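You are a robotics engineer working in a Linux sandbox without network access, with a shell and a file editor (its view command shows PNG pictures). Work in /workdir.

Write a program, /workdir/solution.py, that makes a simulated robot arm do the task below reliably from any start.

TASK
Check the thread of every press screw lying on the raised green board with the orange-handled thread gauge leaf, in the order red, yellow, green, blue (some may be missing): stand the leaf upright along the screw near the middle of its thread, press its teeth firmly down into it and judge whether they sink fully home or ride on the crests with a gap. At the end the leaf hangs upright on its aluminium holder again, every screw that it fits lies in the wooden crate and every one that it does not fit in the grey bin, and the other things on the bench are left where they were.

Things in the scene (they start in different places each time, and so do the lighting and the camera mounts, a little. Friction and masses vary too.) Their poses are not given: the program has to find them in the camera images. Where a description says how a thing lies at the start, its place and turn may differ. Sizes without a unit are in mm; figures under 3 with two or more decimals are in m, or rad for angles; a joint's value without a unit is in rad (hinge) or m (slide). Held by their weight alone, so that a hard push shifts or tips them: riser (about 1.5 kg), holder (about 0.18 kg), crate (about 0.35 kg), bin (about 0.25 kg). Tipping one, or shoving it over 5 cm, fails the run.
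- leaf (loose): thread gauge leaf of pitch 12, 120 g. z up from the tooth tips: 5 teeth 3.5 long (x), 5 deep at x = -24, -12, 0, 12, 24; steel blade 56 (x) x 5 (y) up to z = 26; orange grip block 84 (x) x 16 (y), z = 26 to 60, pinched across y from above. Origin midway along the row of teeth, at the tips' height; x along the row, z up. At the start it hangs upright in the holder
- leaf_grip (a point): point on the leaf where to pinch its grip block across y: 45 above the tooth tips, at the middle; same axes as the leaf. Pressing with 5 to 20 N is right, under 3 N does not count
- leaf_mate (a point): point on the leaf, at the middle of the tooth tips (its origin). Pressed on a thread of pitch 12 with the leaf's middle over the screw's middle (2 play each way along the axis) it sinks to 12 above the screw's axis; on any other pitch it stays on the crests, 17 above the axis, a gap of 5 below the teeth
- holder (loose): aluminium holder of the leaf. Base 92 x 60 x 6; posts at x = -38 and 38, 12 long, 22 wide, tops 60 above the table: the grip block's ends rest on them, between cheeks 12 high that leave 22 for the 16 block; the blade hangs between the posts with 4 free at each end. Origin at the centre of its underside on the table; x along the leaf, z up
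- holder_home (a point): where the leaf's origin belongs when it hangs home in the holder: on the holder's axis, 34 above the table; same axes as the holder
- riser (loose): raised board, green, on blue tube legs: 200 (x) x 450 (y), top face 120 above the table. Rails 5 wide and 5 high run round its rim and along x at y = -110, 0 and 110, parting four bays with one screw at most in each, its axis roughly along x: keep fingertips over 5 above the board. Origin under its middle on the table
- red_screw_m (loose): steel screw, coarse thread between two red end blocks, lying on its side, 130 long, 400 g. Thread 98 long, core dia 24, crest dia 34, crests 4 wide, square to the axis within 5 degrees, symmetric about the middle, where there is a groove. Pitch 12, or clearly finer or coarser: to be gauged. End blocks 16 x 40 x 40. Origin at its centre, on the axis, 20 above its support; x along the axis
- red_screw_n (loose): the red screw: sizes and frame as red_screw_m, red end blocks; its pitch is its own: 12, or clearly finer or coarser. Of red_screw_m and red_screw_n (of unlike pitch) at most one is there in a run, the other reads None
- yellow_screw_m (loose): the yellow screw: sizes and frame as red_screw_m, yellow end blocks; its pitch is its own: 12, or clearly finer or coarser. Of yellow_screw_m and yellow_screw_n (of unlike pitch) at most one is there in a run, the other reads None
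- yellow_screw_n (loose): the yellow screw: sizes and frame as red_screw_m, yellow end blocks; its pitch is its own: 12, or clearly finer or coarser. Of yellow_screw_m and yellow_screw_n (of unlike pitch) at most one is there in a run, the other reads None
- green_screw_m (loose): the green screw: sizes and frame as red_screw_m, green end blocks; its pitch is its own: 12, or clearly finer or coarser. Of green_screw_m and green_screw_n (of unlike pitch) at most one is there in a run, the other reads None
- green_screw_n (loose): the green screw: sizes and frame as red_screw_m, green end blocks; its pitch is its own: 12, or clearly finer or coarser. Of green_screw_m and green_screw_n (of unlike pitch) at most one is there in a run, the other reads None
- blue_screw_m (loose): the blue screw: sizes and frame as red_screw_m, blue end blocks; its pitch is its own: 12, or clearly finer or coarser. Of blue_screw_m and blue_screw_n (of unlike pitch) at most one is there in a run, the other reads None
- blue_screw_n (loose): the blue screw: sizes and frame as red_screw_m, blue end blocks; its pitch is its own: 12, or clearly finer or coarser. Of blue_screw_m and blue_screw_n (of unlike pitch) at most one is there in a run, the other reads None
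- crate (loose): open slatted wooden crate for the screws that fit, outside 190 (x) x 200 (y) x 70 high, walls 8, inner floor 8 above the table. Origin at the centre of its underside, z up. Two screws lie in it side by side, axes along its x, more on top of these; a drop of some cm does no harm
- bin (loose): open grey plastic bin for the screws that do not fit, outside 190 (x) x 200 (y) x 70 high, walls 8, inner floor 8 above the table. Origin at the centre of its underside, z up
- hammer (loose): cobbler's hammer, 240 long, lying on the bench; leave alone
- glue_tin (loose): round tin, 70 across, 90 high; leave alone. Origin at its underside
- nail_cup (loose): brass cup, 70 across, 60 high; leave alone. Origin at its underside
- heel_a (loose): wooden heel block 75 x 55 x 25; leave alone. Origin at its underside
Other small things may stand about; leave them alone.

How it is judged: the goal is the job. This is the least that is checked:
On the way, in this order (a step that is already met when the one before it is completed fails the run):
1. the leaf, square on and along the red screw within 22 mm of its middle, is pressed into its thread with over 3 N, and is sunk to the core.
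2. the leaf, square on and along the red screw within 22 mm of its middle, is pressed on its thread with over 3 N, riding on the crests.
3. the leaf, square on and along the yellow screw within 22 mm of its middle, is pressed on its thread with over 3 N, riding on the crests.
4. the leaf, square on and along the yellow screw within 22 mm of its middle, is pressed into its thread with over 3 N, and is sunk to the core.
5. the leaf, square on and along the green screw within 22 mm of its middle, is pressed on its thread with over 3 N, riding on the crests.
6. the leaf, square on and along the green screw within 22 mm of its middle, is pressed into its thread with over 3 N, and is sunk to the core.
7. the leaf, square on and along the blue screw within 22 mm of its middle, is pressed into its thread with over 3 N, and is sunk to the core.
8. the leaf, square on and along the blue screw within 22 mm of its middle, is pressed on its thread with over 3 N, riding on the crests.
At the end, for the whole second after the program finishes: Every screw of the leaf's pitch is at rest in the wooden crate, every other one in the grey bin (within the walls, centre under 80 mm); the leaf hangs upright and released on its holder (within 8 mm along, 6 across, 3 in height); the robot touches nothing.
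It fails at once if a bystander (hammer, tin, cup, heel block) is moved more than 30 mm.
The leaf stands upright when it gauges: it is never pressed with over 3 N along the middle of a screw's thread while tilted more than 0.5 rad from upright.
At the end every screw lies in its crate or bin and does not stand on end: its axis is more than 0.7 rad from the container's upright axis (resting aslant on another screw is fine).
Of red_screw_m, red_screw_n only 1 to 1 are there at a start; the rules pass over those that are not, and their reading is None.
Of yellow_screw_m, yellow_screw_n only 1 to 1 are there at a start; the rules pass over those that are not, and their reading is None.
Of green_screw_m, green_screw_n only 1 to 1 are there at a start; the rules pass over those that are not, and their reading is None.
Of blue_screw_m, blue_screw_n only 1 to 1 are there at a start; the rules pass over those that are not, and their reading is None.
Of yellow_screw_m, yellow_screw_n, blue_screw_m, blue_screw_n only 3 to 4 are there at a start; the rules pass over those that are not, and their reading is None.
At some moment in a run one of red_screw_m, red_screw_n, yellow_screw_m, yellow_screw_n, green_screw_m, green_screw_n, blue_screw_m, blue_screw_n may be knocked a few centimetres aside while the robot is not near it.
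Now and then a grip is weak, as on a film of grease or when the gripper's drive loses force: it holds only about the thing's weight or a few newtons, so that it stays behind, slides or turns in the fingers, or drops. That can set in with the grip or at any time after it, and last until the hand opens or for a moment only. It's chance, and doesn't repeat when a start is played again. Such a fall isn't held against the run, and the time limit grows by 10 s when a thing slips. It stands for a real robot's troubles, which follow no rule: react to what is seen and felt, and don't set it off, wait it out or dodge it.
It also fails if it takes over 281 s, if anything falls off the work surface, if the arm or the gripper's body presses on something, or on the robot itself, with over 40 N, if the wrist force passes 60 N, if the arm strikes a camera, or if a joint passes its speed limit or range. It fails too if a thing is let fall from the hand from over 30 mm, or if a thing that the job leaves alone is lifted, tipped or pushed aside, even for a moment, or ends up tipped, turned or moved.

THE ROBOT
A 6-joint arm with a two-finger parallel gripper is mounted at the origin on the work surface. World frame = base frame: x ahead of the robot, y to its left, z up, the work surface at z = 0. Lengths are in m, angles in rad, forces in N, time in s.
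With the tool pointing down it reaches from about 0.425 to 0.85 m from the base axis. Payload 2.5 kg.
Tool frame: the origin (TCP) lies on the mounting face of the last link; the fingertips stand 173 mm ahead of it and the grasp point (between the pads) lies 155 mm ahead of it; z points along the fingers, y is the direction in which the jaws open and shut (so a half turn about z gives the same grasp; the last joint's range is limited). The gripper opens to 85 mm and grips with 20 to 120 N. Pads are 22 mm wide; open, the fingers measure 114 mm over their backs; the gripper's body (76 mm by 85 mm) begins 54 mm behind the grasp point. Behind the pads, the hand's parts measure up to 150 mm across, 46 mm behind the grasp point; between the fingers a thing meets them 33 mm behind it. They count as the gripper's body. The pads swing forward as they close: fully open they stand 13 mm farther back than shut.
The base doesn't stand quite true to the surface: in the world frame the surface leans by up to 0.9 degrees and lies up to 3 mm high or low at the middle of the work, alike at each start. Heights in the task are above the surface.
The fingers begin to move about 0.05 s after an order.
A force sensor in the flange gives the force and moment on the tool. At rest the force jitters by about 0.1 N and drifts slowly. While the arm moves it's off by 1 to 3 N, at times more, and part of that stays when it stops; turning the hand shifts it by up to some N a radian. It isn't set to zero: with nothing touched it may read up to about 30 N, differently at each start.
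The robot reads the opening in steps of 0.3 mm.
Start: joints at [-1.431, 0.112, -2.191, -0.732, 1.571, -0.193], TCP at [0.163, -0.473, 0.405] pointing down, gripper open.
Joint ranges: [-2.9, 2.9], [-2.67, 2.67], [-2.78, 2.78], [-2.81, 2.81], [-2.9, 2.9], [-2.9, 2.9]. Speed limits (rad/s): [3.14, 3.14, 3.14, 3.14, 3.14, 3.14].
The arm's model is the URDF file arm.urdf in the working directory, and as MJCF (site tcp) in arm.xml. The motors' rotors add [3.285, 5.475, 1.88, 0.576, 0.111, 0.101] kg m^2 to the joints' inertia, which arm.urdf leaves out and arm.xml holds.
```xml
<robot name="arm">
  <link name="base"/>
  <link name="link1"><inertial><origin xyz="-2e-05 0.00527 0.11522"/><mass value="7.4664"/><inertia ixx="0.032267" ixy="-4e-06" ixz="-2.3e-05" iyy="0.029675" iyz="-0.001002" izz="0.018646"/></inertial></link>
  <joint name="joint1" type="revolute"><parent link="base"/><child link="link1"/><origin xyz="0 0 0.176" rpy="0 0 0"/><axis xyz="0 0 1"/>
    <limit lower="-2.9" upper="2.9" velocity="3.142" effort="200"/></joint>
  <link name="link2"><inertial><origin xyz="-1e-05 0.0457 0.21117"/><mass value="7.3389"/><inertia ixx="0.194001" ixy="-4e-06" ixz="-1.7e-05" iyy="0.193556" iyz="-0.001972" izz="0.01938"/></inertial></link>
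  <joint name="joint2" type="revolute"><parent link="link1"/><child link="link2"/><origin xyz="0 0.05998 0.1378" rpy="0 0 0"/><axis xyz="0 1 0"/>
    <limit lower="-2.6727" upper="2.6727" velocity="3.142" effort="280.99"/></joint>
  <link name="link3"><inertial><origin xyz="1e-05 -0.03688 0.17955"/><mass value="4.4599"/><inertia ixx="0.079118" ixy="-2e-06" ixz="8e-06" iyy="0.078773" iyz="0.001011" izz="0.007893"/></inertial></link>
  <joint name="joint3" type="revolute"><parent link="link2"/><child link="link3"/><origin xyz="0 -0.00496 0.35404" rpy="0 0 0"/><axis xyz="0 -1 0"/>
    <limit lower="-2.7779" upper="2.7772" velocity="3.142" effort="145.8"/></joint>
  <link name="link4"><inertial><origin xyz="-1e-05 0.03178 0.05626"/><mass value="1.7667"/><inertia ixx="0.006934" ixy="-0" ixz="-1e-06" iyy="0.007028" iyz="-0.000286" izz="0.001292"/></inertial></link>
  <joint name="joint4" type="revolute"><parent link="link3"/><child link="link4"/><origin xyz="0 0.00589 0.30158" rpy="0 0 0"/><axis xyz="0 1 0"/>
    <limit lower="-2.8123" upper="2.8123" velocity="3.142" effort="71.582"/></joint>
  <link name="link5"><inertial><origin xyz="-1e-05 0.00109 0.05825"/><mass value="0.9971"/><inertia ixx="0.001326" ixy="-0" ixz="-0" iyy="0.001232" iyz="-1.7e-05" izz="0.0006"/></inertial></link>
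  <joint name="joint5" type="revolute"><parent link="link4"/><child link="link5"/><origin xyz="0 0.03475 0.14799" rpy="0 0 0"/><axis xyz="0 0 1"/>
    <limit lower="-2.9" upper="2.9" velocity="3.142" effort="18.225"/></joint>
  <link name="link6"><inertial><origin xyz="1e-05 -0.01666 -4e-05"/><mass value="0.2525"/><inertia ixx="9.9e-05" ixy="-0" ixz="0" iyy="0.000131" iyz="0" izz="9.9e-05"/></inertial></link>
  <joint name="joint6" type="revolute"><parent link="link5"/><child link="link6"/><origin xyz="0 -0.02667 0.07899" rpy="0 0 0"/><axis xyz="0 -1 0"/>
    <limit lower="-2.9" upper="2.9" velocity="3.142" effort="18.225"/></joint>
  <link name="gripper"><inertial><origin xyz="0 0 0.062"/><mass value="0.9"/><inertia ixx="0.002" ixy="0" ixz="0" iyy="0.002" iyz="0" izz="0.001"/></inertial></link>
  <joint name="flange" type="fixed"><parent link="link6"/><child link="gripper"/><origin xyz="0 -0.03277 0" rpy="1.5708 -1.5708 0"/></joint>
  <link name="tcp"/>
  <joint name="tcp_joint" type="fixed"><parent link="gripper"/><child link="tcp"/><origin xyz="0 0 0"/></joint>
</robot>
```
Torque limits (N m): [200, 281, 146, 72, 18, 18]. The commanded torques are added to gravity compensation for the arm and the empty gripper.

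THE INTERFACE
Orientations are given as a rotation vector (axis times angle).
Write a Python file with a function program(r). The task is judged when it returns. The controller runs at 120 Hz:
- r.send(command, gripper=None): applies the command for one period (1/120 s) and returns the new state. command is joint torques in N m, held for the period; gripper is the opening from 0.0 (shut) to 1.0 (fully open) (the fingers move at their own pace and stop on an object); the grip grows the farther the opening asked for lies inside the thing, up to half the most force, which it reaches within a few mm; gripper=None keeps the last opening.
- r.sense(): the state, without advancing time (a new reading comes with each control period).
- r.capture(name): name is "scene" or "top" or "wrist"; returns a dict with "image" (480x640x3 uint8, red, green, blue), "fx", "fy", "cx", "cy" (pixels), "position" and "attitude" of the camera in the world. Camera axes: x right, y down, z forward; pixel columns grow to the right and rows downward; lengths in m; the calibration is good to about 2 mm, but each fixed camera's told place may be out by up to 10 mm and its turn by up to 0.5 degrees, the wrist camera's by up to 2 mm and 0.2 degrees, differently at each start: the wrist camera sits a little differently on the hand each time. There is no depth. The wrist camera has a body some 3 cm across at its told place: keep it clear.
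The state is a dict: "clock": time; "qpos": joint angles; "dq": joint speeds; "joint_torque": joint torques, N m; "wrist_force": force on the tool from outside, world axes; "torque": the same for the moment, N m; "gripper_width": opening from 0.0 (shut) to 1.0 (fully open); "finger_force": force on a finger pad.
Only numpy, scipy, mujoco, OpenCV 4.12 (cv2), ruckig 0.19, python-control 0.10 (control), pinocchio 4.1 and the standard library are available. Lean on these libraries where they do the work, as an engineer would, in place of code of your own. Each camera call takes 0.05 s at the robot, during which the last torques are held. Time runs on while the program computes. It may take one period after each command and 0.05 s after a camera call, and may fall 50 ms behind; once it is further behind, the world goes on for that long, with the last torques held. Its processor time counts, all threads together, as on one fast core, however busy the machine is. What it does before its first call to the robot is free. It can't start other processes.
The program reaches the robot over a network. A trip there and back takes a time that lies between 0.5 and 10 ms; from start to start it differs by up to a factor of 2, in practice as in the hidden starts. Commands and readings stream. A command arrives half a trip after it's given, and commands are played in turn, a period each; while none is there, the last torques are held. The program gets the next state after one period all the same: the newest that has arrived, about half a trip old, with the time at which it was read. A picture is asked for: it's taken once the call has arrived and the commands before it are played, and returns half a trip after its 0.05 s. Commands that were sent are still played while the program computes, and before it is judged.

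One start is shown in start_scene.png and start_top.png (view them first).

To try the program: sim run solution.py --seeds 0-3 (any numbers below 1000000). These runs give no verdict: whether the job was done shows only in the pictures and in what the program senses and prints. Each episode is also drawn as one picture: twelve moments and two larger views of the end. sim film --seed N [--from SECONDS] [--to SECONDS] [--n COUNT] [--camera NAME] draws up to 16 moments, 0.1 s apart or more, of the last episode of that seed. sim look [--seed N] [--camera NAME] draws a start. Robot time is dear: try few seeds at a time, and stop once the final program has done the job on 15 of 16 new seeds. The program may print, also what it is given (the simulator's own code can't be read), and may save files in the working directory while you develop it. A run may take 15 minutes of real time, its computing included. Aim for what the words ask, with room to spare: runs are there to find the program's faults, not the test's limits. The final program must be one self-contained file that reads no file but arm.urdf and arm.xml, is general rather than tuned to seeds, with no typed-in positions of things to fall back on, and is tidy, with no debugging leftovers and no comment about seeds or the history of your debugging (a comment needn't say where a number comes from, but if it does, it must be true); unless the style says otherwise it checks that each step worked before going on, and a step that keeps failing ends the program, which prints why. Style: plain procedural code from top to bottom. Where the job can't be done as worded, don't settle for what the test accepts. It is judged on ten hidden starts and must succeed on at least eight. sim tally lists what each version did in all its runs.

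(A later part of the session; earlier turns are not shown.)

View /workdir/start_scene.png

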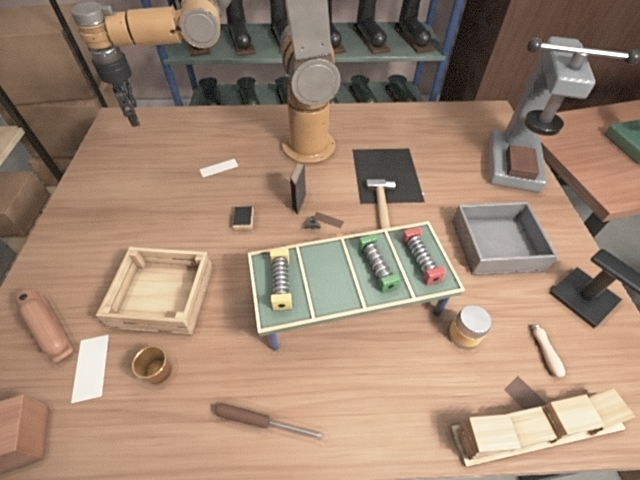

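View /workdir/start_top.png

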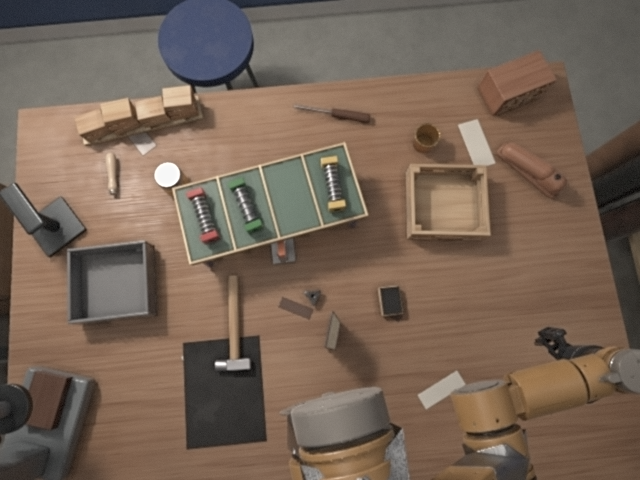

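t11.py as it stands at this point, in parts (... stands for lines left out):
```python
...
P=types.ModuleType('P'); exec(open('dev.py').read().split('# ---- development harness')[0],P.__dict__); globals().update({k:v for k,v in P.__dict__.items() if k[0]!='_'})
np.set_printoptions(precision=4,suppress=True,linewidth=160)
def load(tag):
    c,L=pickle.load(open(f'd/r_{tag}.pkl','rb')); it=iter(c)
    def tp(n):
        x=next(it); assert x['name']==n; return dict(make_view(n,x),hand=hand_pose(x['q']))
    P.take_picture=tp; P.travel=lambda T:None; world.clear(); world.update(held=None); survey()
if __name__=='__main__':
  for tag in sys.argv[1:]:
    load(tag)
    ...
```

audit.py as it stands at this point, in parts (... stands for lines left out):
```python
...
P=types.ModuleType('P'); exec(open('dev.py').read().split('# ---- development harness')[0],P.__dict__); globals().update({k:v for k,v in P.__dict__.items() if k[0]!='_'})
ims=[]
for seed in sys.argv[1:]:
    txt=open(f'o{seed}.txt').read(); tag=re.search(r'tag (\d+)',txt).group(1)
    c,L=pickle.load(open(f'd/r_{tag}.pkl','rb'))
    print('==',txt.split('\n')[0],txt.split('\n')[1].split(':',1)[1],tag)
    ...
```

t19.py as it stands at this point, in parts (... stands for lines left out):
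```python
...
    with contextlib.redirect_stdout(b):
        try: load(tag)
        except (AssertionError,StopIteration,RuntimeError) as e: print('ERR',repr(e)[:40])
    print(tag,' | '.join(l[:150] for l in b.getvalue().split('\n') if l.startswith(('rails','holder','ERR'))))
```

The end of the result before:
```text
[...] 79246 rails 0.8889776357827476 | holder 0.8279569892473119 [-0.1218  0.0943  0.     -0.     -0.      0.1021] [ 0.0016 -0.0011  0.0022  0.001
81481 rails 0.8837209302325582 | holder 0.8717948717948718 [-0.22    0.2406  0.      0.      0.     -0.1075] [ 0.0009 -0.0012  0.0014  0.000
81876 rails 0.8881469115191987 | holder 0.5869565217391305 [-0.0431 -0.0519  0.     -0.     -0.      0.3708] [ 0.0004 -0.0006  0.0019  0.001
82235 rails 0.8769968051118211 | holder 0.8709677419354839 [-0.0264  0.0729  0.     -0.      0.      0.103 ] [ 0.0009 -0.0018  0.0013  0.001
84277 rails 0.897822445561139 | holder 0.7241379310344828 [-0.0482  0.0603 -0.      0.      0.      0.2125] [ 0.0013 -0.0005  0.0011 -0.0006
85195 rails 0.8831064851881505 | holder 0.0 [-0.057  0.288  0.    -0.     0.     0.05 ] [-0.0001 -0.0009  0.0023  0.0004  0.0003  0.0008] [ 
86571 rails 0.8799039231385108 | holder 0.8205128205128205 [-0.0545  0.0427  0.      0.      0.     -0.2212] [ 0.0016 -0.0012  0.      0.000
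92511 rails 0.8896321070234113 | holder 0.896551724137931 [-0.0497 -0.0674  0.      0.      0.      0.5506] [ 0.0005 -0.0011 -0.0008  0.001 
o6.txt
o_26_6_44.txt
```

```bash
cd /workdir && cat > t21.py <<'E'
exec(open('t11.py').read().split("if __name__")[0])
import re
for seed in sys.argv[1:]:
    tag=re.search(r'tag (\d+)',open(f'o{seed}.txt').read()).group(1)
    c,L=pickle.load(open(f'd/r_{tag}.pkl','rb')); print('==',seed); out=[]
    for x in c[8:]:
        if x['name']!='wrist': continue
        world.update(x['world']); v=make_view('wrist',x)
        B,s=fit_pose(world['board'],rail_parts([v]),planar(.01,.05),(8,5,3,2))
        if s>.7: out.append('%.0f:(%.1f %.1f %.0f)'%(x['t'],*(1000*to_vector(inv(world['board'])@B)[[0,1,5]])))
    print(' '.join(out))
E
python3 t21.py 100 101 103 104 105 106; grep -E "screw |search" o106.txt | head -20
```

```text
== 100
12:(0.0 0.1 -0) 21:(0.1 -0.1 0) 28:(0.0 0.0 0) 36:(0.1 0.0 1) 38:(-0.1 0.0 -0) 46:(0.0 -0.1 0) 47:(0.0 0.1 1) 60:(-0.0 0.1 1) 61:(0.1 0.1 0) 61:(0.1 0.1 0) 74:(0.1 0.1 1) 75:(0.1 0.0 -0) 82:(0.0 -0.1 -0) 91:(0.0 0.0 -0) 93:(0.2 -0.1 0) 95:(0.1 0.0 0) 98:(-0.1 0.2 1) 101:(-0.1 -0.2 1) 109:(0.0 -0.0 -0) 112:(-0.2 0.2 -0) 115:(0.1 -0.1 0) 123:(0.2 -0.1 0) 125:(-0.0 0.1 1) 129:(-0.1 0.4 0) 131:(-0.1 0.1 1) 139:(0.1 0.1 0) 142:(-0.0 0.3 0)
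== 101
12:(-0.1 0.2 0) 20:(0.0 0.2 -1) 28:(0.3 -0.1 -0) 40:(0.2 -0.1 0) 41:(-0.1 0.1 1) 50:(-0.1 0.1 1) 51:(-0.2 -0.0 -0) 59:(-0.2 -0.0 0) 72:(0.3 -0.1 -0) 74:(-0.1 0.1 0) 81:(-0.1 0.3 -0) 89:(-0.1 0.2 0) 91:(0.7 -0.0 -1) 92:(-0.0 0.1 0) 96:(-0.4 0.2 0) 106:(-0.2 -0.0 0) 109:(-0.2 -0.1 0) 112:(0.0 -0.0 0) 122:(0.2 -0.0 -0) 122:(0.2 -0.0 -1) 126:(-0.0 -0.1 -0) 136:(-0.1 -0.1 0) 140:(-0.4 -0.1 -0)
== 103
12:(0.2 -0.1 -0) 22:(0.1 -0.1 0) 29:(-0.1 -0.1 0) 37:(-0.1 -0.1 0) 38:(-0.0 0.1 -0) 50:(-0.0 0.1 -0) 52:(-0.0 -0.0 1) 52:(0.0 -0.0 0) 60:(0.0 -0.0 0) 62:(-0.0 0.1 0) 70:(-0.0 0.1 0) 71:(0.2 -0.0 -0) 78:(0.2 -0.1 0) 87:(0.2 -0.1 -0) 91:(-0.1 -0.1 0) 95:(-0.1 -0.0 0) 104:(0.0 -0.0 0) 108:(-0.0 -0.0 0) 119:(-0.1 0.1 1) 122:(-0.1 0.2 0) 133:(0.1 0.0 -0) 134:(-0.0 0.1 -0) 138:(-0.0 0.1 -0)
== 104
20:(-0.2 0.2 1) 32:(-0.1 0.2 0) 34:(0.3 -0.1 2) 46:(0.3 -0.1 2) 47:(0.3 0.1 2) 60:(0.3 0.1 2) 61:(0.4 -0.1 2) 73:(0.3 -0.1 2) 86:(0.2 0.2 2) 87:(0.2 0.1 2) 91:(0.0 0.2 2) 101:(0.3 -0.1 2) 104:(0.1 0.1 2) 115:(0.3 0.1 2) 118:(0.1 0.2 2) 128:(0.3 -0.1 2) 132:(0.1 0.1 2)
== 105
12:(0.0 0.2 0) 20:(0.0 0.2 -0) 27:(-0.5 0.1 0) 39:(-0.7 0.2 1) 41:(-0.1 0.1 1) 47:(-0.0 0.1 1) 55:(0.0 0.1 2) 56:(-0.5 0.0 2) 68:(-0.5 -0.0 2) 70:(-0.2 0.2 1) 77:(-0.2 0.4 2) 85:(-0.2 0.3 2) 89:(-0.0 0.1 1) 93:(0.0 -0.2 3) 104:(0.2 0.2 2) 106:(-1.0 0.2 2) 109:(-0.9 -0.1 3) 112:(0.3 -0.0 3) 117:(-0.0 0.3 2) 119:(-0.7 0.0 2) 123:(-0.7 -0.3 2) 125:(-0.0 0.2 2)
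== 106
11:(0.0 -0.0 -0) 20:(0.0 0.2 1) 28:(0.1 -0.1 0) 40:(0.1 -0.1 0) 41:(0.0 -0.0 0) 53:(1.7 0.4 -8) 54:(1.6 0.4 -8) 66:(1.6 0.4 -8) 68:(1.7 0.4 -8) 84:(1.7 0.4 -8) 88:(1.7 0.3 -8) 89:(1.6 0.3 -8) 92:(1.6 0.2 -8) 102:(1.7 0.4 -8) 105:(1.5 0.2 -7) 115:(1.6 0.4 -8) 119:(1.4 0.3 -8)
      27.8   screw red 1.06 0.69 [ 0.7929 -0.8643  0.      0.     -0.      7.637 ]
      39.8   screw red 1.06 0.94 [ 0.0272 -0.161   0.     -0.      0.     -0.2964]
      41.1   screw yellow 1.06 0.92 [  0.9824  -1.8736   0.       0.      -0.     -26.2111]
      53.1   screw yellow 1.04 0.78 [ 0.7563  0.4345  0.      0.      0.     -5.6642]
      54.2   screw green 0.96 0.86 [ -0.6634  -0.0104   0.       0.      -0.     -39.9468]
      66.2   screw green 1.02 0.94 [ 0.0152  0.0244  0.     -0.     -0.      0.926 ]
      87.7   screw red 1.07 0.89 [ 23.6018  14.5596   0.       0.      -0.     -34.6745]
      88.5   screw red 1.08 0.82 [ 0.0694  0.0522  0.     -0.     -0.      1.7275]
      99.5   screw red 1.1 0.6 [ 0.1017 -1.0667  0.0008 -0.7676  0.2021  5.9814]
     101.7   screw yellow 1.08 0.88 [-0.0063  0.1419  0.     -0.     -0.     -4.3377]
     113.3   screw yellow 1.07 0.86 [-0.3401  0.0796  0.0009  1.4714  2.3619  3.0961]
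     115.3   screw green 1.07 0.86 [-0.0611  0.0515  0.      0.     -0.     -1.5848]
     126.6   screw green 1.06 0.81 [-0.411  -0.0183  0.0006  2.3612  1.5104 -0.3591]
```

```bash
cd /workdir && cat > build.py <<'E'
import re
a=open('part1.py').read(); b=open('part2.py').read()
def rep(s,old,new):
    assert s.count(old)==1,(s.count(old),old)
    return s.replace(old,new)
# ---------- part 1
a=rep(a,'''Poses are 4x4''','''The board may overhang the leaf, which then can't be lifted off its holder. In that case the holder is
drawn out, and the riser eased back if need be, each by less than 5 cm, and both are put back afterwards.

Poses are 4x4''')
a=rep(a,'''LEGS = [((x, y, 0.051), (0.025, 0.025, 0.102)) for x in (-0.08, 0.08) for y in (-0.2, 0.2)]    # as seen in the pictures''',
'''LEGS = [((x, y, 0.051), (0.025, 0.025, 0.102)) for x in (-0.08, 0.08) for y in (-0.2, 0.2)]''')
a=rep(a,'''MAP_HALF, MAP_CELL = (0.3, 0.34), 0.002
LEAF_MASS, SCREW_MASS = 0.12, 0.4
''','''# The finger that hides part of a held leaf from the wrist camera.
NEAR_FINGER = [((0, -0.018, 0), (0.024, 0.020, 0.038)), ((0, -0.025, 0.040), (0.040, 0.034, 0.050))]
LEAF_MASS, SCREW_MASS = 0.12, 0.4

# ---------------------------------------------------------------- the job
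TRIES = 6                                   # of any step, before the program gives up
PRESS_FORCE = 8.0
LIFT_LIMIT = 30.0                           # lifting also releases the force that built up as the fingers shut
LEAF_OPENING, SCREW_OPENING = 0.024, 0.046
SCREW_GRIP_HEIGHT = 0.006                   # above the axis, which keeps the fingertips clear of the rails
# Grasp points (x, z) on the leaf, best first; the later ones keep the hand farther from the board.
LIFT_GRIPS = [(0, 0.045), (-0.006, 0.05), (-0.012, 0.052), (-0.017, 0.054)]
SLIDE_GRIPS = LIFT_GRIPS + [(-0.024, 0.061), (-0.03, 0.061), (-0.036, 0.062), (-0.038, 0.067), (-0.04, 0.072)]
LEAF_ROOM, LEAST_ROOM = 0.005, 0.002        # between leaf and board: wanted, and just acceptable
SHIFTS = (0.015, 0.025, 0.035, 0.042, 0.047)    # of riser or holder; the last only as a last resort
SLIP_PIXELS = 5.0                           # a held leaf that moves more in the wrist picture has slipped
MAP_HALF, MAP_CELL = (0.3, 0.34), 0.002     # of the map of other things round the board
''')
a=rep(a,'''BRIGHT, GREY, BOARD_GREEN = (0.4, 0.4, 0.2), (-1, 0, 1), (-1, 1, 0)
ORANGE, PALE_WOOD = (1, -2, 1), (-1, 2, -1)''','''BRIGHT, GREY, BOARD_GREEN, PALE_WOOD = (0.4, 0.4, 0.2), (-1, 0, 1), (-1, 1, 0), (-1, 2, -1)''')
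a=rep(a,'''def facing_out(T):''','''def shifted(T, shift):
    """T moved by (x, y) along the bench."""
    return pose(*world["bench"][:3, :2] @ shift) @ T


def shift_between(T, goal):
    return world["bench"][:3, :2].T @ (goal[:3, 3] - T[:3, 3])


def unrolled(T):
    """T turned about its x axis until its y axis is level."""
    return level(T, height_of(T)) @ pose(pitch=-np.arcsin(world["bench"][:3, 2] @ T[:3, 0]))


def facing_out(T):''')
a=rep(a,'''        score = score[tuple(slice(max(n // 2 - round(reach / cell), 0), n // 2 + round(reach / cell) + 1) for n in score.shape)]
''','''        cut_x, cut_y = (max(n // 2 - round(reach / cell), 0) for n in score.shape)
        score = score[cut_x:score.shape[0] - cut_x, cut_y:score.shape[1] - cut_y]
''')
a=rep(a,'''    rectangles = [(sign, 0, y + out, 0.18, 0.005) for y in (-0.11, 0, 0.11) for sign, out in ((1, 0), (-0.5, -0.006), (-0.5, 0.006))]''',
'''    rectangles = [(sign, 0, y + out, 0.18, 0.005)
                  for y in (-0.11, 0, 0.11) for sign, out in ((1, 0), (-0.5, -0.006), (-0.5, 0.006))]''')
a=rep(a,'''            rectangles += [(2 * sign, side * (0.0975 - inset), 0, 0.005, 0.43), (sign, 0, side * (0.2225 - inset), 0.18, 0.005)]''',
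'''            rectangles.append((2 * sign, side * (0.0975 - inset), 0, 0.005, 0.43))
            rectangles.append((sign, 0, side * (0.2225 - inset), 0.18, 0.005))''')
a=rep(a,'''    rim = [(0.8 * sign, side * (0.091 + out), 0, 0.008, 0.17) for side in (-1, 1) for sign, out in ((1, 0), (-1, 0.009))]
    rim += [(0.8 * sign, 0, side * (0.096 + out), 0.16, 0.008) for side in (-1, 1) for sign, out in ((1, 0), (-1, 0.009))]
''','''    rim = []
    for side, (weight, out) in itertools.product((-1, 1), ((0.8, 0), (-0.8, 0.009))):
        rim += [(weight, side * (0.091 + out), 0, 0.008, 0.17), (weight, 0, side * (0.096 + out), 0.16, 0.008)]
''')
a=rep(a,'''def container_layers(views, name''','''def container_layers(view, name''')
a=rep(a,'''    tint, light = 0, 0
    for view in views:
        bright = shade(view, BRIGHT)
        bright = np.clip(bright - cv2.blur(bright, (25, 25)), -0.25, 0.25)
        tint += plan_view(view, np.clip(against_bench(view, colour) / contrast, -0.3, 1), centre, half, cell)
        light += plan_view(view, bright, centre, half, cell)
    return [(tint / len(views), patch(0.19, 0.2, 0.025)), (light / len(views), rim)]''','''    bright = shade(view, BRIGHT)
    light = plan_view(view, np.clip(bright - cv2.blur(bright, (25, 25)), -0.25, 0.25), centre, half, cell)
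    tint = plan_view(view, np.clip(against_bench(view, colour) / contrast, -0.3, 1), centre, half, cell)
    return [(tint, patch(0.19, 0.2, 0.025)), (light, rim)]''')
a=rep(a,'container_layers([top], name','container_layers(top, name')
a=rep(a,'''    red, green, blue = (view["rgb"][..., k] for k in range(3))
''','')
a=rep(a,'''(red - green - 55) / 10''','''(view["rgb"] @ np.float32(COLOURS["red"]) - 55) / 10''')
a=rep(a,'''    grey = np.clip(shade(view, GREY) / 0.08 + 2.8, 0, 1) * (shade(view, GREY) < 0.1) * (shade(view, BOARD_GREEN) < 0.02)
''','''    blueness = shade(view, GREY)
    grey = np.clip(blueness / 0.08 + 2.8, 0, 1) * (blueness < 0.1) * (shade(view, BOARD_GREEN) < 0.02)
''')
a=rep(a,'''    layers = [(metal, patch(0.092, 0.06, 0.015)), (bare, [(-0.3, 0, y, 0.092, 0.014) for y in (-0.022, 0.022)]), (orange, patch(0.084, 0.02, 0.012))]
    place = best_match(layers, np.arange(-1.0, 1.01, 0.07), cell)[1]
    return centre @ place''','''    layers = [(metal, patch(0.092, 0.06, 0.015)), (orange, patch(0.084, 0.02, 0.012)),
              (bare, [(-0.3, 0, y, 0.092, 0.014) for y in (-0.022, 0.022)])]
    return centre @ best_match(layers, np.arange(-1.0, 1.01, 0.07), cell)[1]''')
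a=rep(a,'''        like_bench = (abs(against_bench(view, GREY)) < 0.16) & (abs(paleness) < 0.06) & ~(stands_out & (paleness > 0.015))
''','''        like_bench = (abs(against_bench(view, GREY)) < 0.16) & (abs(paleness) < 0.06)
        like_bench &= ~(stands_out & (paleness > 0.015))
''')
a=rep(a,'''    margin = {"red": np.minimum(r - g - 0.36, 0.13 - (g - b)), "yellow": np.minimum(g - b - 0.255, 0.15 - abs(r - g - 0.08)),
              "green": np.minimum(g - r - 0.14, g - b - 0.19), "blue": np.minimum(b - r - 0.18, b - g - 0.18)}[name]
    return np.clip(margin / 0.06 + 0.5, 0, 1)''','''    margins = {"red": (r - g - 0.36, 0.13 - (g - b)), "yellow": (g - b - 0.255, 0.15 - abs(r - g - 0.08)),
               "green": (g - r - 0.14, g - b - 0.19), "blue": (b - r - 0.18, b - g - 0.18)}[name]
    return np.clip(np.minimum(*margins) / 0.06 + 0.5, 0, 1)''')
a=rep(a,'''def patch(length, width, border, x=0.0):''','''def patch(length, width, border):''')
a=rep(a,'''(outer / (outer - inner), x, 0,''','''(outer / (outer - inner), 0, 0,''')
a=rep(a,'''(-outer / (outer - inner), x, 0,''','''(-outer / (outer - inner), 0, 0,''')
a=rep(a,'''def planar(shift, turn):
''','''def planar(shift, turn):
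    """Slack for fit_pose that keeps a thing's height and tilt."""
''')
a=rep(a,'''def spot_board(top):
''','''def spot_board(top):
    """The board's pose as the top camera sees it."""
''')
a=rep(a,'''def fit_hanging_leaf(views, leaf):
    parts = [(without(view, world["board"], BOARD), GRIP_BLOCK, COLOURS["red"], True) for view in views]''',
'''def fit_hanging_leaf(view, leaf):
    parts = [(without(view, world["board"], BOARD), GRIP_BLOCK, COLOURS["red"], True)]''')
a=rep(a,'''def make_view(name, shot):
''','''def make_view(name, shot):
    """A picture with its camera; "clear" marks the pixels that may be used."""
''')
a=rep(a,'''def fit_screw(views, name, screw, slack, radii=(12, 6, 3)):
''','''def fit_screw(views, name, screw, slack, radii=(12, 6, 3)):
    """A screw's pose from the upper edges of its end blocks."""
''')
a=rep(a,'''    return fit_pose(screw, parts, slack, radii)''','''    return fit_pose(screw, parts, slack, radii)[0]''')
a=rep(a,'''        edges = [find_edges(view, T, *part, radius) for view, *part in parts]
        measured = [(group[0][0][0], *(np.vstack([e[k] for _, e in group]) for k in range(3)))
                    for group in (list(g) for _, g in itertools.groupby(zip(parts, edges), lambda p: id(p[0][0])))]
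''','''        measured, in_sight = [], 0
        for view in {id(part[0]): part[0] for part in parts}.values():
            *edges, counts = zip(*(find_edges(view, T, *part[1:], radius) for part in parts if part[0] is view))
            measured.append((view, *map(np.vstack, edges)))
            in_sight += sum(counts)
''')
a=rep(a,'max(sum(e[3] for e in edges), 20)','max(in_sight, 20)')
open('solution.py','w').write(a+open('tail.py').read())
E
cat > tail.py <<'E'


# ================================================================ looking round
def look_from(T):
    """Wrist picture with the camera at T's origin and the hand turned as T, or as near as the arm reaches."""
    T = T @ pose(*-world["camera_offset"])
    outward = np.r_[T[:2, 3] / norm(T[:2, 3]), 0] * (1 if norm(T[:2, 3]) < 0.55 else -1)
    for shift in np.arange(0, 0.16, 0.01):
        if joints_for(pose(*shift * outward) @ T) is not None:
            break
    travel(pose(*shift * outward) @ T)
    return take_picture("wrist")


def look_at(T, distance):
    """Wrist picture from above T, with T in the middle of the part that the fingers leave free."""
    return look_from(T @ pose(0.1 * distance, 0, distance))


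def without_leaf(view):
    return view if world["held"] is None else without(view, view["hand"] @ world["held"], GRIP_BLOCK)


def spot_on_board(view, name):
    centre = world["board"] @ pose(z=BOARD_TOP + SCREW_AXIS)
    return spot_screw(view, name, centre, (0.13, 0.25), 0.003, np.arange(-0.9, 0.91, 0.1))


def survey():
    """Find the board, the containers, the screws and the holder; calibrate the bench and the wrist camera."""
    world.update(bench=np.eye(4), mount_error=np.eye(4), screws={})
    view = take_picture("wrist")
    world["camera_offset"] = (inv(view["hand"]) @ view["told"])[:3, 3]
    top, scene = take_picture("top"), take_picture("scene")
    world["board"] = board_in_top = facing_out(spot_board(top))
    world.update(spot_containers(top))

    # The board's rails, seen from five sides, serve as the calibration target.
    views = [look_at(world["board"] @ pose(z=BOARD_TOP), 0.39)]
    board = match_rails(views[0], world["board"], 0.002, 0.03)
    board = fit_pose(board, rail_parts(views), (0.02, 0.02, 0.01, 0, 0, 0.1), (8, 5, 3))[0]
    views += [look_at(board @ pose(0, 0.05 * side, BOARD_TOP, roll=-0.3 * side), 0.34) for side in (-1, 1)]
    front_views = [look_from(board @ pose(-0.24, y, 0.41, -1.65)) for y in (0.07, -0.17)]
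    board, share = fit_pose(board, rail_parts(views + front_views), (0.02, 0.02, 0.01, 0.02, 0.02, 0.1),
                            (8, 5, 3, 2), mount_slack=(0.002,) * 3 + (0.003,) * 3)
    if share < 0.7:
        raise RuntimeError("the board's rails can't be made out")
    world.update(board=board, board_home=board, top_error=board @ inv(board_in_top),
                 bench=board @ inv(pose(board[0, 3], board[1, 3], 0, heading(board))))
    top["told"] = world["top_error"] @ top["told"]
    scene["told"] = board @ inv(match_rails(scene, board, 0.002, 0.02)) @ scene["told"]
    for name in ("crate", "bin"):
        world[name] = level(world["top_error"] @ world[name], 0)

    for name in COLOURS:
        score, screw = max((spot_on_board(view, name) for view in views + [top]), key=lambda found: found[0])
        if score > 0.5:
            world["screws"][name] = screw
    if not world["screws"]:
        raise RuntimeError("no screw is to be seen on the board")
    print("screws on the board:", ", ".join(world["screws"]))

    rough = spot_holder(front_views + [top])
    starts = [rough @ pose(x) for x in (-0.008, 0, 0.008, 0.016, 0.024)]
    holder, share = max((fit_holder(front_views, T, T @ pose(z=LEAF_HOME)) for T in starts), key=lambda fit: fit[1])
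    holder = holder if share > 0.4 else rough
    world.update(holder=holder, holder_home=holder, leaf=holder @ pose(z=LEAF_HOME))
    if share <= 0.4 and not leaf_seen_hanging():
        raise RuntimeError("the holder isn't to be seen; it may be far under the board")
    world["clutter"] = clutter_map([top, scene])


def measure_board():
    view = without_leaf(look_at(world["board"] @ pose(z=BOARD_TOP), 0.36))
    rough = match_rails(view, world["board"], 0.002, 0.06)
    board, share = fit_pose(rough, rail_parts([view]), planar(0.01, 0.05), (5, 3, 2))
    if share < 0.6:
        raise RuntimeError("the board isn't where it should be")
    world["board"] = board


def leaf_seen_hanging():
    """Look whether the leaf hangs in the holder, and refine both their poses if it does."""
    view = look_from(world["holder"] @ pose(0.005, 0, 0.345))
    leaf, leaf_share = fit_hanging_leaf(view, world["leaf"])
    holder, holder_share = fit_holder([view], world["holder"], leaf)
    if min(leaf_share, holder_share) < 0.6:
        rough = spot_holder([view])
        rough_leaf = rough @ pose(z=LEAF_HOME)
        afresh = fit_hanging_leaf(view, rough_leaf), fit_holder([view], rough, rough_leaf)
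        if afresh[0][1] + afresh[1][1] > leaf_share + holder_share:
            (leaf, leaf_share), (holder, holder_share) = afresh
    if min(leaf_share, holder_share) < 0.45:
        return False
    world.update(holder=holder, leaf=leaf)
    return True


def measure_holder_and_leaf():
    if not leaf_seen_hanging():
        raise RuntimeError("the leaf isn't hanging in its holder")


def lies_flat_on_board(screw):
    """Whether each of the screw's end blocks stands inside a bay, off the rails."""
    corners = apply(inv(world["board"]) @ screw, np.vstack([box_points(block) for block in END_BLOCKS]))
    rail_edges = (-0.22, -0.1125, -0.1075, -0.0025, 0.0025, 0.1075, 0.1125, 0.22)
    strips = np.digitize(corners[:, 1].reshape(2, -1), rail_edges)
    in_bays = np.all(strips % 2 == 1) and np.all(strips == strips[:, :1]) and abs(corners[:, 0]).max() < 0.096
    return in_bays and abs(height_of(screw) - BOARD_TOP - SCREW_AXIS) < 0.001


def axis_shift(a, b):
    """How far the middle of the thread differs between two poses of a screw."""
    ends = [(-0.024, 0, 0), (0.024, 0, 0)]
    return norm(apply(a, ends) - apply(b, ends), axis=1).max()


def search_for_screw(name):
    """Rough pose of a screw anywhere in reach, from the top camera with the arm swung aside."""
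    print(f"the {name} screw isn't where it was; searching")
    travel(world["parked"])
    top = take_picture("top")
    top["told"] = world["top_error"] @ top["told"]
    yaws = np.arange(-1.5, 1.6, 0.13)
    on_board = spot_screw(top, name, world["board"] @ pose(z=BOARD_TOP + SCREW_AXIS), (0.17, 0.29), 0.004, yaws)
    on_bench = spot_screw(without(top, world["board"], BOARD), name, *search_area(0.03), 0.004, yaws)
    score, screw = max(on_board, on_bench, key=lambda found: found[0])
    if score < 0.3:
        raise RuntimeError(f"the {name} screw is nowhere to be seen")
    return facing_out(screw)


def measure_screw(name):
    """Measure a screw's pose from squarely above it, searching for it if need be; returns the last picture."""
    known = world["screws"][name]
    expected = level(known, height_of(known))
    for _ in range(TRIES):
        view = look_at(expected, 0.29)
        score, screw = spot_screw(without_leaf(view), name, expected, (0.14, 0.14), 0.003, np.arange(-1.5, 1.6, 0.1))
        if score < 0.4:
            expected = search_for_screw(name)
            continue
        screw = fit_screw([without_leaf(view)], name, facing_out(screw), planar(0.01, 0.15))
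        if norm(shift_between(expected, screw)) > 0.012 or abs(np.sin(heading(inv(expected) @ screw))) > 0.2:
            expected = screw
            continue
        views = [view]
        if not lies_flat_on_board(screw) and axis_shift(known, screw) > 0.003:
            # It has moved and may rest on something: two side views give its height and tilt.
            views += [look_at(screw @ pose(0, y, 0, roll=-2 * y), 0.29) for y in (-0.04, 0.04)]
            slack = (0.01, 0.01, 0.02, 0.15, 0.15, 0.1)
            screw = unrolled(fit_screw([without_leaf(v) for v in views], name, screw, slack, (20, 12, 6, 3)))
        world["screws"][name] = screw
        return views[-1]
    raise RuntimeError(f"the {name} screw can't be located")


def measure_container(name):
    """Refine a container's pose from above; the top camera's stands if this picture gives no good match."""
    rim = level(world[name], 0.07)
    view = without(look_at(rim, 0.4), world["board"], BOARD)
    layers = container_layers(view, name, rim, (0.16, 0.16), 0.002)
    score, place = best_match(layers, np.arange(-0.12, 0.121, 0.02), 0.002)
    if score > 0.5 and norm(place[:2, 3]) < 0.025:
        world[name] = level(rim @ place, 0)


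# ================================================================ making room for the leaf
def clearance(points, board, screws=()):
    """How far points stay from the board and these screws on it when they are lowered to their places."""
    obstacles = [(board, (0.1, 0.225), 0.126)]
    obstacles += [(board @ inv(world["board"]) @ screw, (0.068, 0.023), 0.023) for screw in screws]
    gaps = []
    for T, half_size, top in obstacles:
        local = apply(inv(T), points)
        outside = abs(local[local[:, 2] < top, :2]) - half_size
        gaps.append((norm(outside.clip(0), axis=1) + outside.max(1).clip(None, 0)).min(initial=1.0))
    return min(gaps)


def hand_clearance(T, board):
    points = np.vstack([box_points(box, np.linspace(-0.5, 0.5, 6)) for box in HAND_BOXES])
    screws = [screw for screw in world["screws"].values() if height_of(screw) > BOARD_TOP]
    return clearance(apply(T, points), board, screws)


def leaf_clearance(leaf, board):
    return clearance(apply(leaf, box_points(GRIP_BLOCK, np.linspace(-0.5, 0.5, 7))), board)


def choose_grip(grips, leaves, board):
    """The first of the grips with which the hand reaches the leaf at all these poses and clears the board."""
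    for x, z in grips:
        hands = [leaf @ pose(x, 0, z) for leaf in leaves]
        if all(hand_clearance(T, board) > 0.002 and joints_for(T) is not None for T in hands):
            return pose(x, 0, z)
    return None


def leaf_place(holder, board):
    """Where the leaf is to hang for lifting: in the middle of the holder, or set back if the board is close."""
    centred = holder @ pose(z=LEAF_HOME)
    return centred @ pose(np.clip(leaf_clearance(centred, board) - LEAF_ROOM, -0.0025, 0))


def lifts_out(leaf, board, room):
    return leaf_clearance(leaf, board) >= room and choose_grip(LIFT_GRIPS, [leaf], board) is not None


def clutter_in_way(boxes, start, goal):
    """Area of other things on or close to the ground that boxes sweep from one pose to another."""
    def ground(box, *places):
        points = np.vstack([apply(inv(world["board_home"]) @ T, box_points(box)) for T in places])
        cells = ((points[:, 1::-1] + MAP_HALF[::-1]) / MAP_CELL).round().astype(np.int32)
        swept = cv2.fillConvexPoly(np.zeros_like(world["clutter"]), cv2.convexHull(cells), 1)
        return cv2.dilate(swept, np.ones((7, 7), np.uint8))

    cells = sum(int((world["clutter"] & ground(box, start, goal) & ~ground(box, start)).sum()) for box in boxes)
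    return cells * MAP_CELL ** 2


def holder_place(board, veer, last_resort):
    """The nearest place for the holder, `veer` off straight out from the board, that frees the leaf; or None."""
    way = shift_between(world["board_home"], world["board_home"] @ pose(-np.cos(veer), np.sin(veer)))
    for pull in np.linspace(0, SHIFTS[-1 if last_resort else -2], 20):
        holder = shifted(world["holder_home"], pull * way)
        if lifts_out(holder @ pose(z=LEAF_HOME), board, LEAF_ROOM):
            return holder
    return holder if last_resort and lifts_out(leaf_place(holder, board), board, LEAST_ROOM) else None


def plan_room():
    """Places for riser and holder, near their own and clear of other things, at which the leaf lifts out."""
    board_home, holder_home = world["board_home"], world["holder_home"]
    pushed = norm(shift_between(board_home, world["board"]))
    boards = [(pushed, world["board"])]
    boards += [(push, board_home @ pose(push * np.cos(veer), push * np.sin(veer)))
               for push in SHIFTS if push > pushed + 0.003 for veer in (0, 0.3, -0.3)]
    plans = []
    for (push, board), veer in itertools.product(boards, (0, 0.3, -0.3, 0.6, -0.6)):
        holder = holder_place(board, veer, push > SHIFTS[-2] + 0.002)
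        if holder is None or choose_grip(SLIDE_GRIPS, [world["leaf"], leaf_place(holder, board)], board) is None:
            continue
        clutter = clutter_in_way(LEGS, board_home, board) + clutter_in_way([HOLDER_BASE], holder_home, holder)
        if clutter == 0:
            return board, holder
        if clutter < 2e-4:
            plans.append((clutter, board, holder))
    if not plans:
        depth = -1000 * leaf_clearance(world["leaf"], world["board"])
        raise RuntimeError(f"the board overhangs the leaf by about {depth:.0f} mm: it can't be freed without "
                           "shoving the riser or the holder over 5 cm or into other things")
    return min(plans, key=lambda plan: plan[0])[1:]


def push_riser(goal):
    """Slide the riser to the goal's place with the open fingertips against one of its long edges."""
    board = world["board"]
    shift = (inv(board) @ goal)[:2, 3]
    side = -np.sign(shift[0])
    across = np.clip(shift[1] / shift[0], -0.35, 0.35)
    contact = board @ pose(side * (0.1 + 0.011), side * 0.1 * across, 0.118)
    start, end = contact @ pose(side * 0.012), contact @ pose(shift[0], shift[0] * across)
    set_jaws(0.06)
    go_above(start)
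    move_clear(start, 0.12)
    zero = hold(0.2)
    through = move_line(contact, 0.02, 25.0, zero) and move_line(end, 0.025, 25.0, zero)
    pushed = (inv(contact) @ hand())[:2, 3]
    move_line(hand() @ pose(side * 0.012), 0.05, 40.0, zero)
    if not through:
        raise RuntimeError("the riser is too hard to push")
    world["board"] = board @ pose(*pushed)
    measure_board()
    for name, screw in world["screws"].items():
        if height_of(screw) > BOARD_TOP:
            world["screws"][name] = world["board"] @ inv(board) @ screw


def pinch_leaf(grip):
    """Pinch the hanging leaf; returns whether the fingers stopped on its block."""
    T = world["leaf"] @ grip
    set_jaws(LEAF_OPENING)
    go_above(T)
    move_clear(raised(T, 0.035), 0.2)
    if not move_line(T, 0.05, 8.0, hold(0.1)):
        raise RuntimeError("the fingers met something on the way down to the leaf")
    hold(0.15)
    set_jaws(0.0)
    return 0.012 < opening() < 0.02


def slide_holder(goal, leaf_goal):
    """Slide the holder along the bench to the goal's place, with the leaf as a handle."""
    shift = (inv(world["holder"]) @ goal)[:2, 3]
    goal = world["holder"] @ pose(*shift)
    leaf_goal = goal @ pose(*(inv(goal) @ leaf_goal)[:3, 3])
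    play = np.clip(shift / 0.001, -1, 1) * (0.004, 0.003)
    pulling = goal @ pose(*play, LEAF_HOME + 0.0005)
    grip = choose_grip(SLIDE_GRIPS, [world["leaf"], pulling], world["board"])
    if grip is None:
        raise RuntimeError("the board leaves no room to take hold of the leaf")
    if pinch_leaf(grip):
        move_line(raised(world["leaf"], 0.0005) @ grip, 0.01)
        if not move_line(pulling @ grip, 0.025, 10.0, hold(0.1)):
            raise RuntimeError("the holder is held back by something")
        move_line(raised(leaf_goal, 0.0005) @ grip, 0.02)
        world.update(holder=goal, leaf=leaf_goal)
    set_jaws(LEAF_OPENING)
    rise(0.2)


def make_room():
    """If the board overhangs the leaf, draw the holder out and, if that isn't enough, ease the riser back."""
    holder_moved = False
    for _ in range(TRIES):
        if leaf_clearance(world["leaf"], world["board"]) > -0.055:      # enough of it shows from above
            measure_holder_and_leaf()
            if not holder_moved:
                world["holder_home"] = world["holder"]
        if lifts_out(world["leaf"], world["board"], LEAST_ROOM):
            return
        board, holder = plan_room()
        if board is not world["board"]:
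            shift = 1000 * norm(shift_between(world["board_home"], board))
            print(f"the board overhangs the leaf: easing the riser back {shift:.0f} mm")
            push_riser(board)
        else:
            shift = 1000 * norm(shift_between(world["holder_home"], holder))
            print(f"the board overhangs the leaf: drawing the holder out {shift:.0f} mm")
            slide_holder(holder, leaf_place(holder, board))
            holder_moved = True
    raise RuntimeError("the leaf doesn't come free of the board")


def put_holder_back():
    for _ in range(TRIES):
        if norm(shift_between(world["holder"], world["holder_home"])) < 0.0035:
            return
        slide_holder(world["holder_home"], world["holder_home"] @ pose(z=LEAF_HOME))
        measure_holder_and_leaf()
    raise RuntimeError("the holder doesn't go back to its place")


def put_riser_back():
    for _ in range(TRIES):
        if abs((inv(world["board"]) @ world["board_home"])[0, 3]) < 0.004:
            return
        push_riser(world["board_home"])
    raise RuntimeError("the riser doesn't go back to its place")


# ================================================================ the leaf
def grip_is_firm():
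    return arm["state"]["finger_force"] > 30


def let_go(width):
    arm["load"] = 0
    world["held"] = None
    set_jaws(width)


def fit_held_leaf(view, start):
    """The leaf's pose in the hand as it appears in a wrist picture, and the share of its edges found."""
    view = without(dict(view, clear=np.ones_like(view["clear"])), view["hand"], *NEAR_FINGER)
    view["clear"][420:] = 0
    parts = [(view, GRIP_BLOCK, COLOURS["red"], False)]
    leaf, share = fit_pose(view["hand"] @ start, parts, (0.02, 0, 0.02, 0, 0.3, 0), (24, 12, 6, 3))
    return inv(view["hand"]) @ leaf, share


def leaf_has_slipped(view):
    """Whether a wrist picture shows the leaf moved in the fingers; if so its pose in the hand is updated."""
    def picture_shift(seen):
        corners = box_points(GRIP_BLOCK)[4:]
        here, there = (project(view, apply(view["hand"] @ T, corners)) for T in (world["held"], seen))
        return norm(here - there, axis=1)[[0, 2]].max() + abs(here - there)[3, 0] / 2

    if opening() < 0.012:
        raise RuntimeError("the leaf has dropped, and lying flat it can't be pinched across its grip block")
    seen, share = fit_held_leaf(view, world["held"])
    if share > 0.45 and picture_shift(seen) < SLIP_PIXELS:
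        return False
    starts = [pose(0, 0, z, pitch=pitch) @ world["held_home"]
              for z in (-0.018, -0.006, 0.008) for pitch in (-0.6, -0.3, 0, 0.3, 0.6)]
    seen = max([(seen, share)] + [fit_held_leaf(view, T) for T in starts], key=lambda fit: fit[1])[0]
    if picture_shift(seen) < SLIP_PIXELS:
        return False
    world["held"] = seen
    return True


def lift_leaf(grip):
    """Pinch the hanging leaf and lift it clear; False, with the hand open, if it doesn't come."""
    leaf = world["leaf"]
    if pinch_leaf(grip) and grip_is_firm():
        world["held"] = world["held_home"] = inv(grip)
        arm["load"] = LEAF_MASS
        move_clear(raised(leaf, 0.006) @ grip, 0.04, LIFT_LIMIT)
        if grip_is_firm():
            move_clear(raised(leaf, 0.04) @ grip, 0.08)
            rise()
            if opening() > 0.012:
                return True
        else:
            move_line(leaf @ grip, 0.02, 5.0)
    print("the grip on the leaf has failed; taking hold again")
    let_go(LEAF_OPENING)
    return False


def take_leaf():
    """Lift the leaf out of its holder, where it has just been measured."""
    for _ in range(TRIES):
        if not lifts_out(world["leaf"], world["board"], 0.001):
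            slide_holder(world["holder"], leaf_place(world["holder"], world["board"]))
        elif lift_leaf(choose_grip(LIFT_GRIPS, [world["leaf"]], world["board"])):
            return
        measure_holder_and_leaf()
    raise RuntimeError("the fingers keep losing the leaf")


def reseat_leaf(screw):
    """Stand the leaf on a screw's thread, loosen the fingers round it, and pinch it squarely again."""
    print("the leaf is loose or askew in the fingers; seating it again")
    grip = inv(world["held"])
    go_above(screw @ grip)
    move_clear(screw @ pose(z=0.03) @ grip, 0.1)
    touch_down(screw @ pose(z=0.012) @ grip, 2.5)
    tips = np.clip((inv(screw) @ hand() @ world["held"])[2, 3], 0.012, 0.017)
    arm["load"] = 0
    set_jaws(0.021)
    move_line(screw @ pose(z=tips) @ inv(world["held_home"]), 0.03)
    set_jaws(0.0)
    world["held"], arm["load"] = world["held_home"], LEAF_MASS


def hang_leaf():
    """Lower the leaf into its holder until it rests there, let go, and look whether it hangs."""
    if leaf_clearance(world["leaf"], world["board"]) < 0.015:       # a knocked screw may have jolted the riser
        measure_board()
    for _ in range(TRIES):
        view = look_at(world["holder"], 0.39)
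        slipped = leaf_has_slipped(view)
        holder, share = fit_holder([view], world["holder"], view["hand"] @ world["held"])
        holder = holder if share > 0.45 else world["holder"]
        home, grip = leaf_place(holder, world["board"]), inv(world["held"])
        if slipped or hand_clearance(home @ grip, world["board"]) < 0 or joints_for(home @ grip) is None:
            name = list(world["screws"])[-1]
            measure_screw(name)
            reseat_leaf(world["screws"][name])
            continue
        go_above(home @ grip)
        move_clear(raised(home, 0.095) @ grip, 0.15)
        if move_line(raised(home, 0.003) @ grip, 0.04, 5.0, hold(0.1)):
            touch_down(raised(home, -0.002) @ grip, 3.0)
        if (inv(home) @ hand() @ world["held"])[2, 3] < 0.004:
            let_go(LEAF_OPENING)
            world.update(holder=holder, leaf=home)
            measure_holder_and_leaf()
            return
        print("the leaf caught on the way into its holder; trying again")
    raise RuntimeError("the leaf doesn't go home in its holder")


# ================================================================ gauging
def press(screw, along):
    """Press the teeth on the thread, `along` from its middle; returns the tips' height above the axis, or nan."""
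    grip = inv(world["held"])
    clear_of_crests = screw @ pose(along, 0, 0.021) @ grip
    move_line(clear_of_crests, 0.04, 8.0)
    pressed = touch_down(screw @ pose(along, 0, 0.009) @ grip, PRESS_FORCE)
    hold(0.2, integrate=False)
    tips = inv(screw) @ hand() @ world["held"]
    move_line(clear_of_crests, 0.05, 40.0)
    return tips[2, 3] if pressed else np.nan


def sinking_depth(screw):
    """How much deeper the teeth go at the middle of the thread than on its crests; nan if a press failed.

    Half a pitch off the middle the teeth ride on the crests of any thread, which gives the height to
    compare with. If they don't sink at the middle, they are also tried a little to either side of it.
    """
    go_above(screw @ inv(world["held"]))
    move_clear(screw @ pose(z=0.03) @ inv(world["held"]), 0.15)
    middle = press(screw, 0)
    crest = press(screw, 0.006) if np.isfinite(middle) else np.nan
    for along in (-0.0015, 0.0015):
        if abs(crest - middle) < 0.0035:
            middle = np.minimum(middle, press(screw, along))
    return crest - middle


def gauge(name):
    """Whether the leaf fits a screw's thread. A reading counts only if neither leaf nor screw has shifted."""
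    view = measure_screw(name)
    for _ in range(TRIES):
        screw = world["screws"][name]
        if leaf_has_slipped(view) or world["held"] is not world["held_home"] or not grip_is_firm():
            reseat_leaf(screw)
            view = measure_screw(name)
            continue
        depth = sinking_depth(screw)
        view = measure_screw(name)
        undisturbed = not leaf_has_slipped(view) and axis_shift(screw, world["screws"][name]) < 0.003
        sunk, rides = abs(depth - 0.005) < 0.0015, abs(depth) < 0.0015
        if undisturbed and (sunk or rides):
            print(f"{name}: the teeth go {1000 * depth:.1f} mm below the crests: it {'fits' if sunk else 'does not fit'}")
            return sunk
        print(f"{name}: no clear reading; gauging again")
    raise RuntimeError(f"the {name} screw gives no clear reading")


# ================================================================ sorting
def choose_lanes(container):
    """Two places for screws, side by side on a container's floor, which the hand reaches past the board."""
    def room(lanes):
        places = lanes + [raised(lane, 0.04) for lane in lanes]
        hands = [T @ pose(z=SCREW_GRIP_HEIGHT) for T in places]
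        if any(joints_for(T) is None for T in hands):
            return -np.inf
        ends = np.vstack([apply(T, box_points(block)) for T in places for block in END_BLOCKS])
        gaps = [hand_clearance(T, world["board"]) - 0.008 for T in hands]
        return min(0.01, clearance(ends, world["board"]), *gaps)

    layouts = [[world[container] @ pose(yaw=turn) @ pose(0, y + aside, 0.008 + SCREW_AXIS) for y in (-0.03, 0.03)]
               for turn in (0, np.pi / 2, -np.pi / 2) for aside in (0, -0.005, 0.005)]
    return max(layouts, key=room)


def screws_in_lane(lane):
    return sum(np.all(abs((inv(lane) @ screw)[:3, 3]) < (0.1, 0.04, 0.07)) for screw in world["screws"].values())


def lies_in(container, screw):
    local = inv(world[container]) @ screw
    ends = apply(local, [(-0.057, 0, 0), (0.057, 0, 0)])
    return np.all(abs(ends[:, :2]) < (0.087, 0.092)) and local[2, 3] < 0.077


def screw_in_hand(name):
    """Whether the screw's end block shows where it belongs in front of the fingers."""
    view = take_picture("wrist")
    top_face = box_points(((0.057, 0, SCREW_AXIS - SCREW_GRIP_HEIGHT), (0.012, 0.036, 0)), np.linspace(-0.5, 0.5, 7))
    pixels = np.float32(project(view, apply(view["hand"], top_face)))[None]
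    share = cv2.remap(np.float32(colour_mask(view, name)), pixels, None, cv2.INTER_NEAREST).mean()
    return opening() > 0.02 and share > 0.7


def lift_screw(name):
    """Pinch a screw across the middle of its thread and lift it a little; False, with the hand open, if that fails."""
    T = world["screws"][name] @ pose(z=SCREW_GRIP_HEIGHT)
    set_jaws(SCREW_OPENING)
    go_above(T)
    move_clear(raised(T, 0.04), 0.2)
    if move_line(T, 0.06, 8.0):
        set_jaws(0.0)
        if opening() > 0.02 and grip_is_firm():
            arm["load"] = SCREW_MASS
            move_clear(raised(T, 0.012), 0.05, LIFT_LIMIT)
            if screw_in_hand(name) and grip_is_firm():
                return True
            move_line(T, 0.02, 6.0)
    print(f"the grip on the {name} screw is poor; taking hold again")
    let_go(SCREW_OPENING)
    rise()
    return False


def set_screw_down(name, lanes):
    """Carry the screw to the emptier lane and let go only when it rests on the floor or on another screw."""
    lane = min(lanes, key=screws_in_lane)
    on_floor = lane @ pose(z=SCREW_GRIP_HEIGHT)
    T = raised(on_floor, 0.04 * screws_in_lane(lane))
    go_above(T)
    if opening() > 0.004:
        square = screw_in_hand(name)
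        move_clear(raised(T, 0.075), 0.2)
        move_line(raised(T, 0.006), 0.07 if square else 0.025, 5.0, hold(0.1))
        touch_down(raised(on_floor, -0.004), 3.5, 0.015)
        world["screws"][name] = hand() @ pose(z=-SCREW_GRIP_HEIGHT)
    else:
        print(f"the {name} screw has dropped")
    let_go(SCREW_OPENING)


def sort_screw(name, container, lanes):
    for _ in range(TRIES):
        measure_screw(name)
        if lies_in(container, world["screws"][name]):
            print(f"{name} lies in the {container}")
            return
        if lift_screw(name):
            set_screw_down(name, lanes)
    raise RuntimeError(f"the {name} screw doesn't get into the {container}")


# ================================================================ the job
def program(r):
    state = r.sense()
    arm.update(robot=r, state=state, force=state["wrist_force"], target=None, load=0, jaws=FULL_OPENING)
    world.update(parked=hand(), held=None)
    try:
        survey()
        make_room()
        take_leaf()
        fits = {name: gauge(name) for name in world["screws"]}
        hang_leaf()
        put_holder_back()
        for container, wanted in (("crate", True), ("bin", False)):
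            names = [name for name in fits if fits[name] == wanted]
            if names:
                measure_container(container)
                lanes = choose_lanes(container)
                for name in names:
                    sort_screw(name, container, lanes)
        put_riser_back()
        print("done")
    except RuntimeError as reason:
        print("stopped:", reason)
    hold(0.3)
    rest()
E
python3 build.py && awk 'length>120{print FILENAME":"FNR": "length}' solution.py; wc -l solution.py; python3 -m pyflakes solution.py 2>&1 | head; cat solution.py harness.py > dev.py; sed -i "s/'rails','holder','ERR'/'screws','ERR'/; s/    print(tag,/    print(tag,to_vector(inv(world['board'])@world['holder'])[[0,1,5]] if 'holder' in world else '',/" t19.py; python3 t19.py
```

```text
solution.py:1133: 122
1247 solution.py
49674 [-0.0974  0.0658 -0.0211] screws on the board: red, green, blue
51978 [-0.0405  0.0401 -0.2041] screws on the board: red, yellow, green, blue
54199 [-0.0646 -0.0659  0.0636] screws on the board: red, yellow, green, blue
55879  ERR AssertionError()
55911 [-0.1432 -0.0315 -0.2838] screws on the board: red, yellow, green
56154 [-0.1312 -0.0771 -0.0925] screws on the board: red, yellow, green
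60675 [-0.1014 -0.0297  0.1456] screws on the board: red, yellow, green, blue
61528 [-0.0773 -0.0755  0.2748] screws on the board: red, yellow, green, blue
61580 [-0.0742 -0.0248  0.5823] screws on the board: red, yellow, green, blue
61810 [-0.1412 -0.0903  0.2281] screws on the board: red, yellow, green, blue
68465 [-0.1079 -0.0759  0.4763] screws on the board: red, yellow, green, blue
76529 [-0.1109  0.0879  0.1768] screws on the board: red, yellow, green, blue
79246 [-0.1218  0.0943  0.1021] screws on the board: red, yellow, green, blue
81481 [-0.22    0.2406 -0.1075] screws on the board: red, yellow, green, blue
81876 [-0.0431 -0.0519  0.3708] screws on the board: red, yellow, green, blue
82235 [-0.0264  0.0729  0.103 ] screws on the board: red, yellow, green, blue
84277 [-0.0482  0.0603  0.2125] screws on the board: red, yellow, green, blue
85195 [-0.0537  0.2883  0.0796] screws on the board: red, yellow, green, blue
86571 [-0.0545  0.0427 -0.2212] screws on the board: red, green, blue
92511 [-0.0497 -0.0674  0.5506] screws on the board: red, yellow, green, blue
```

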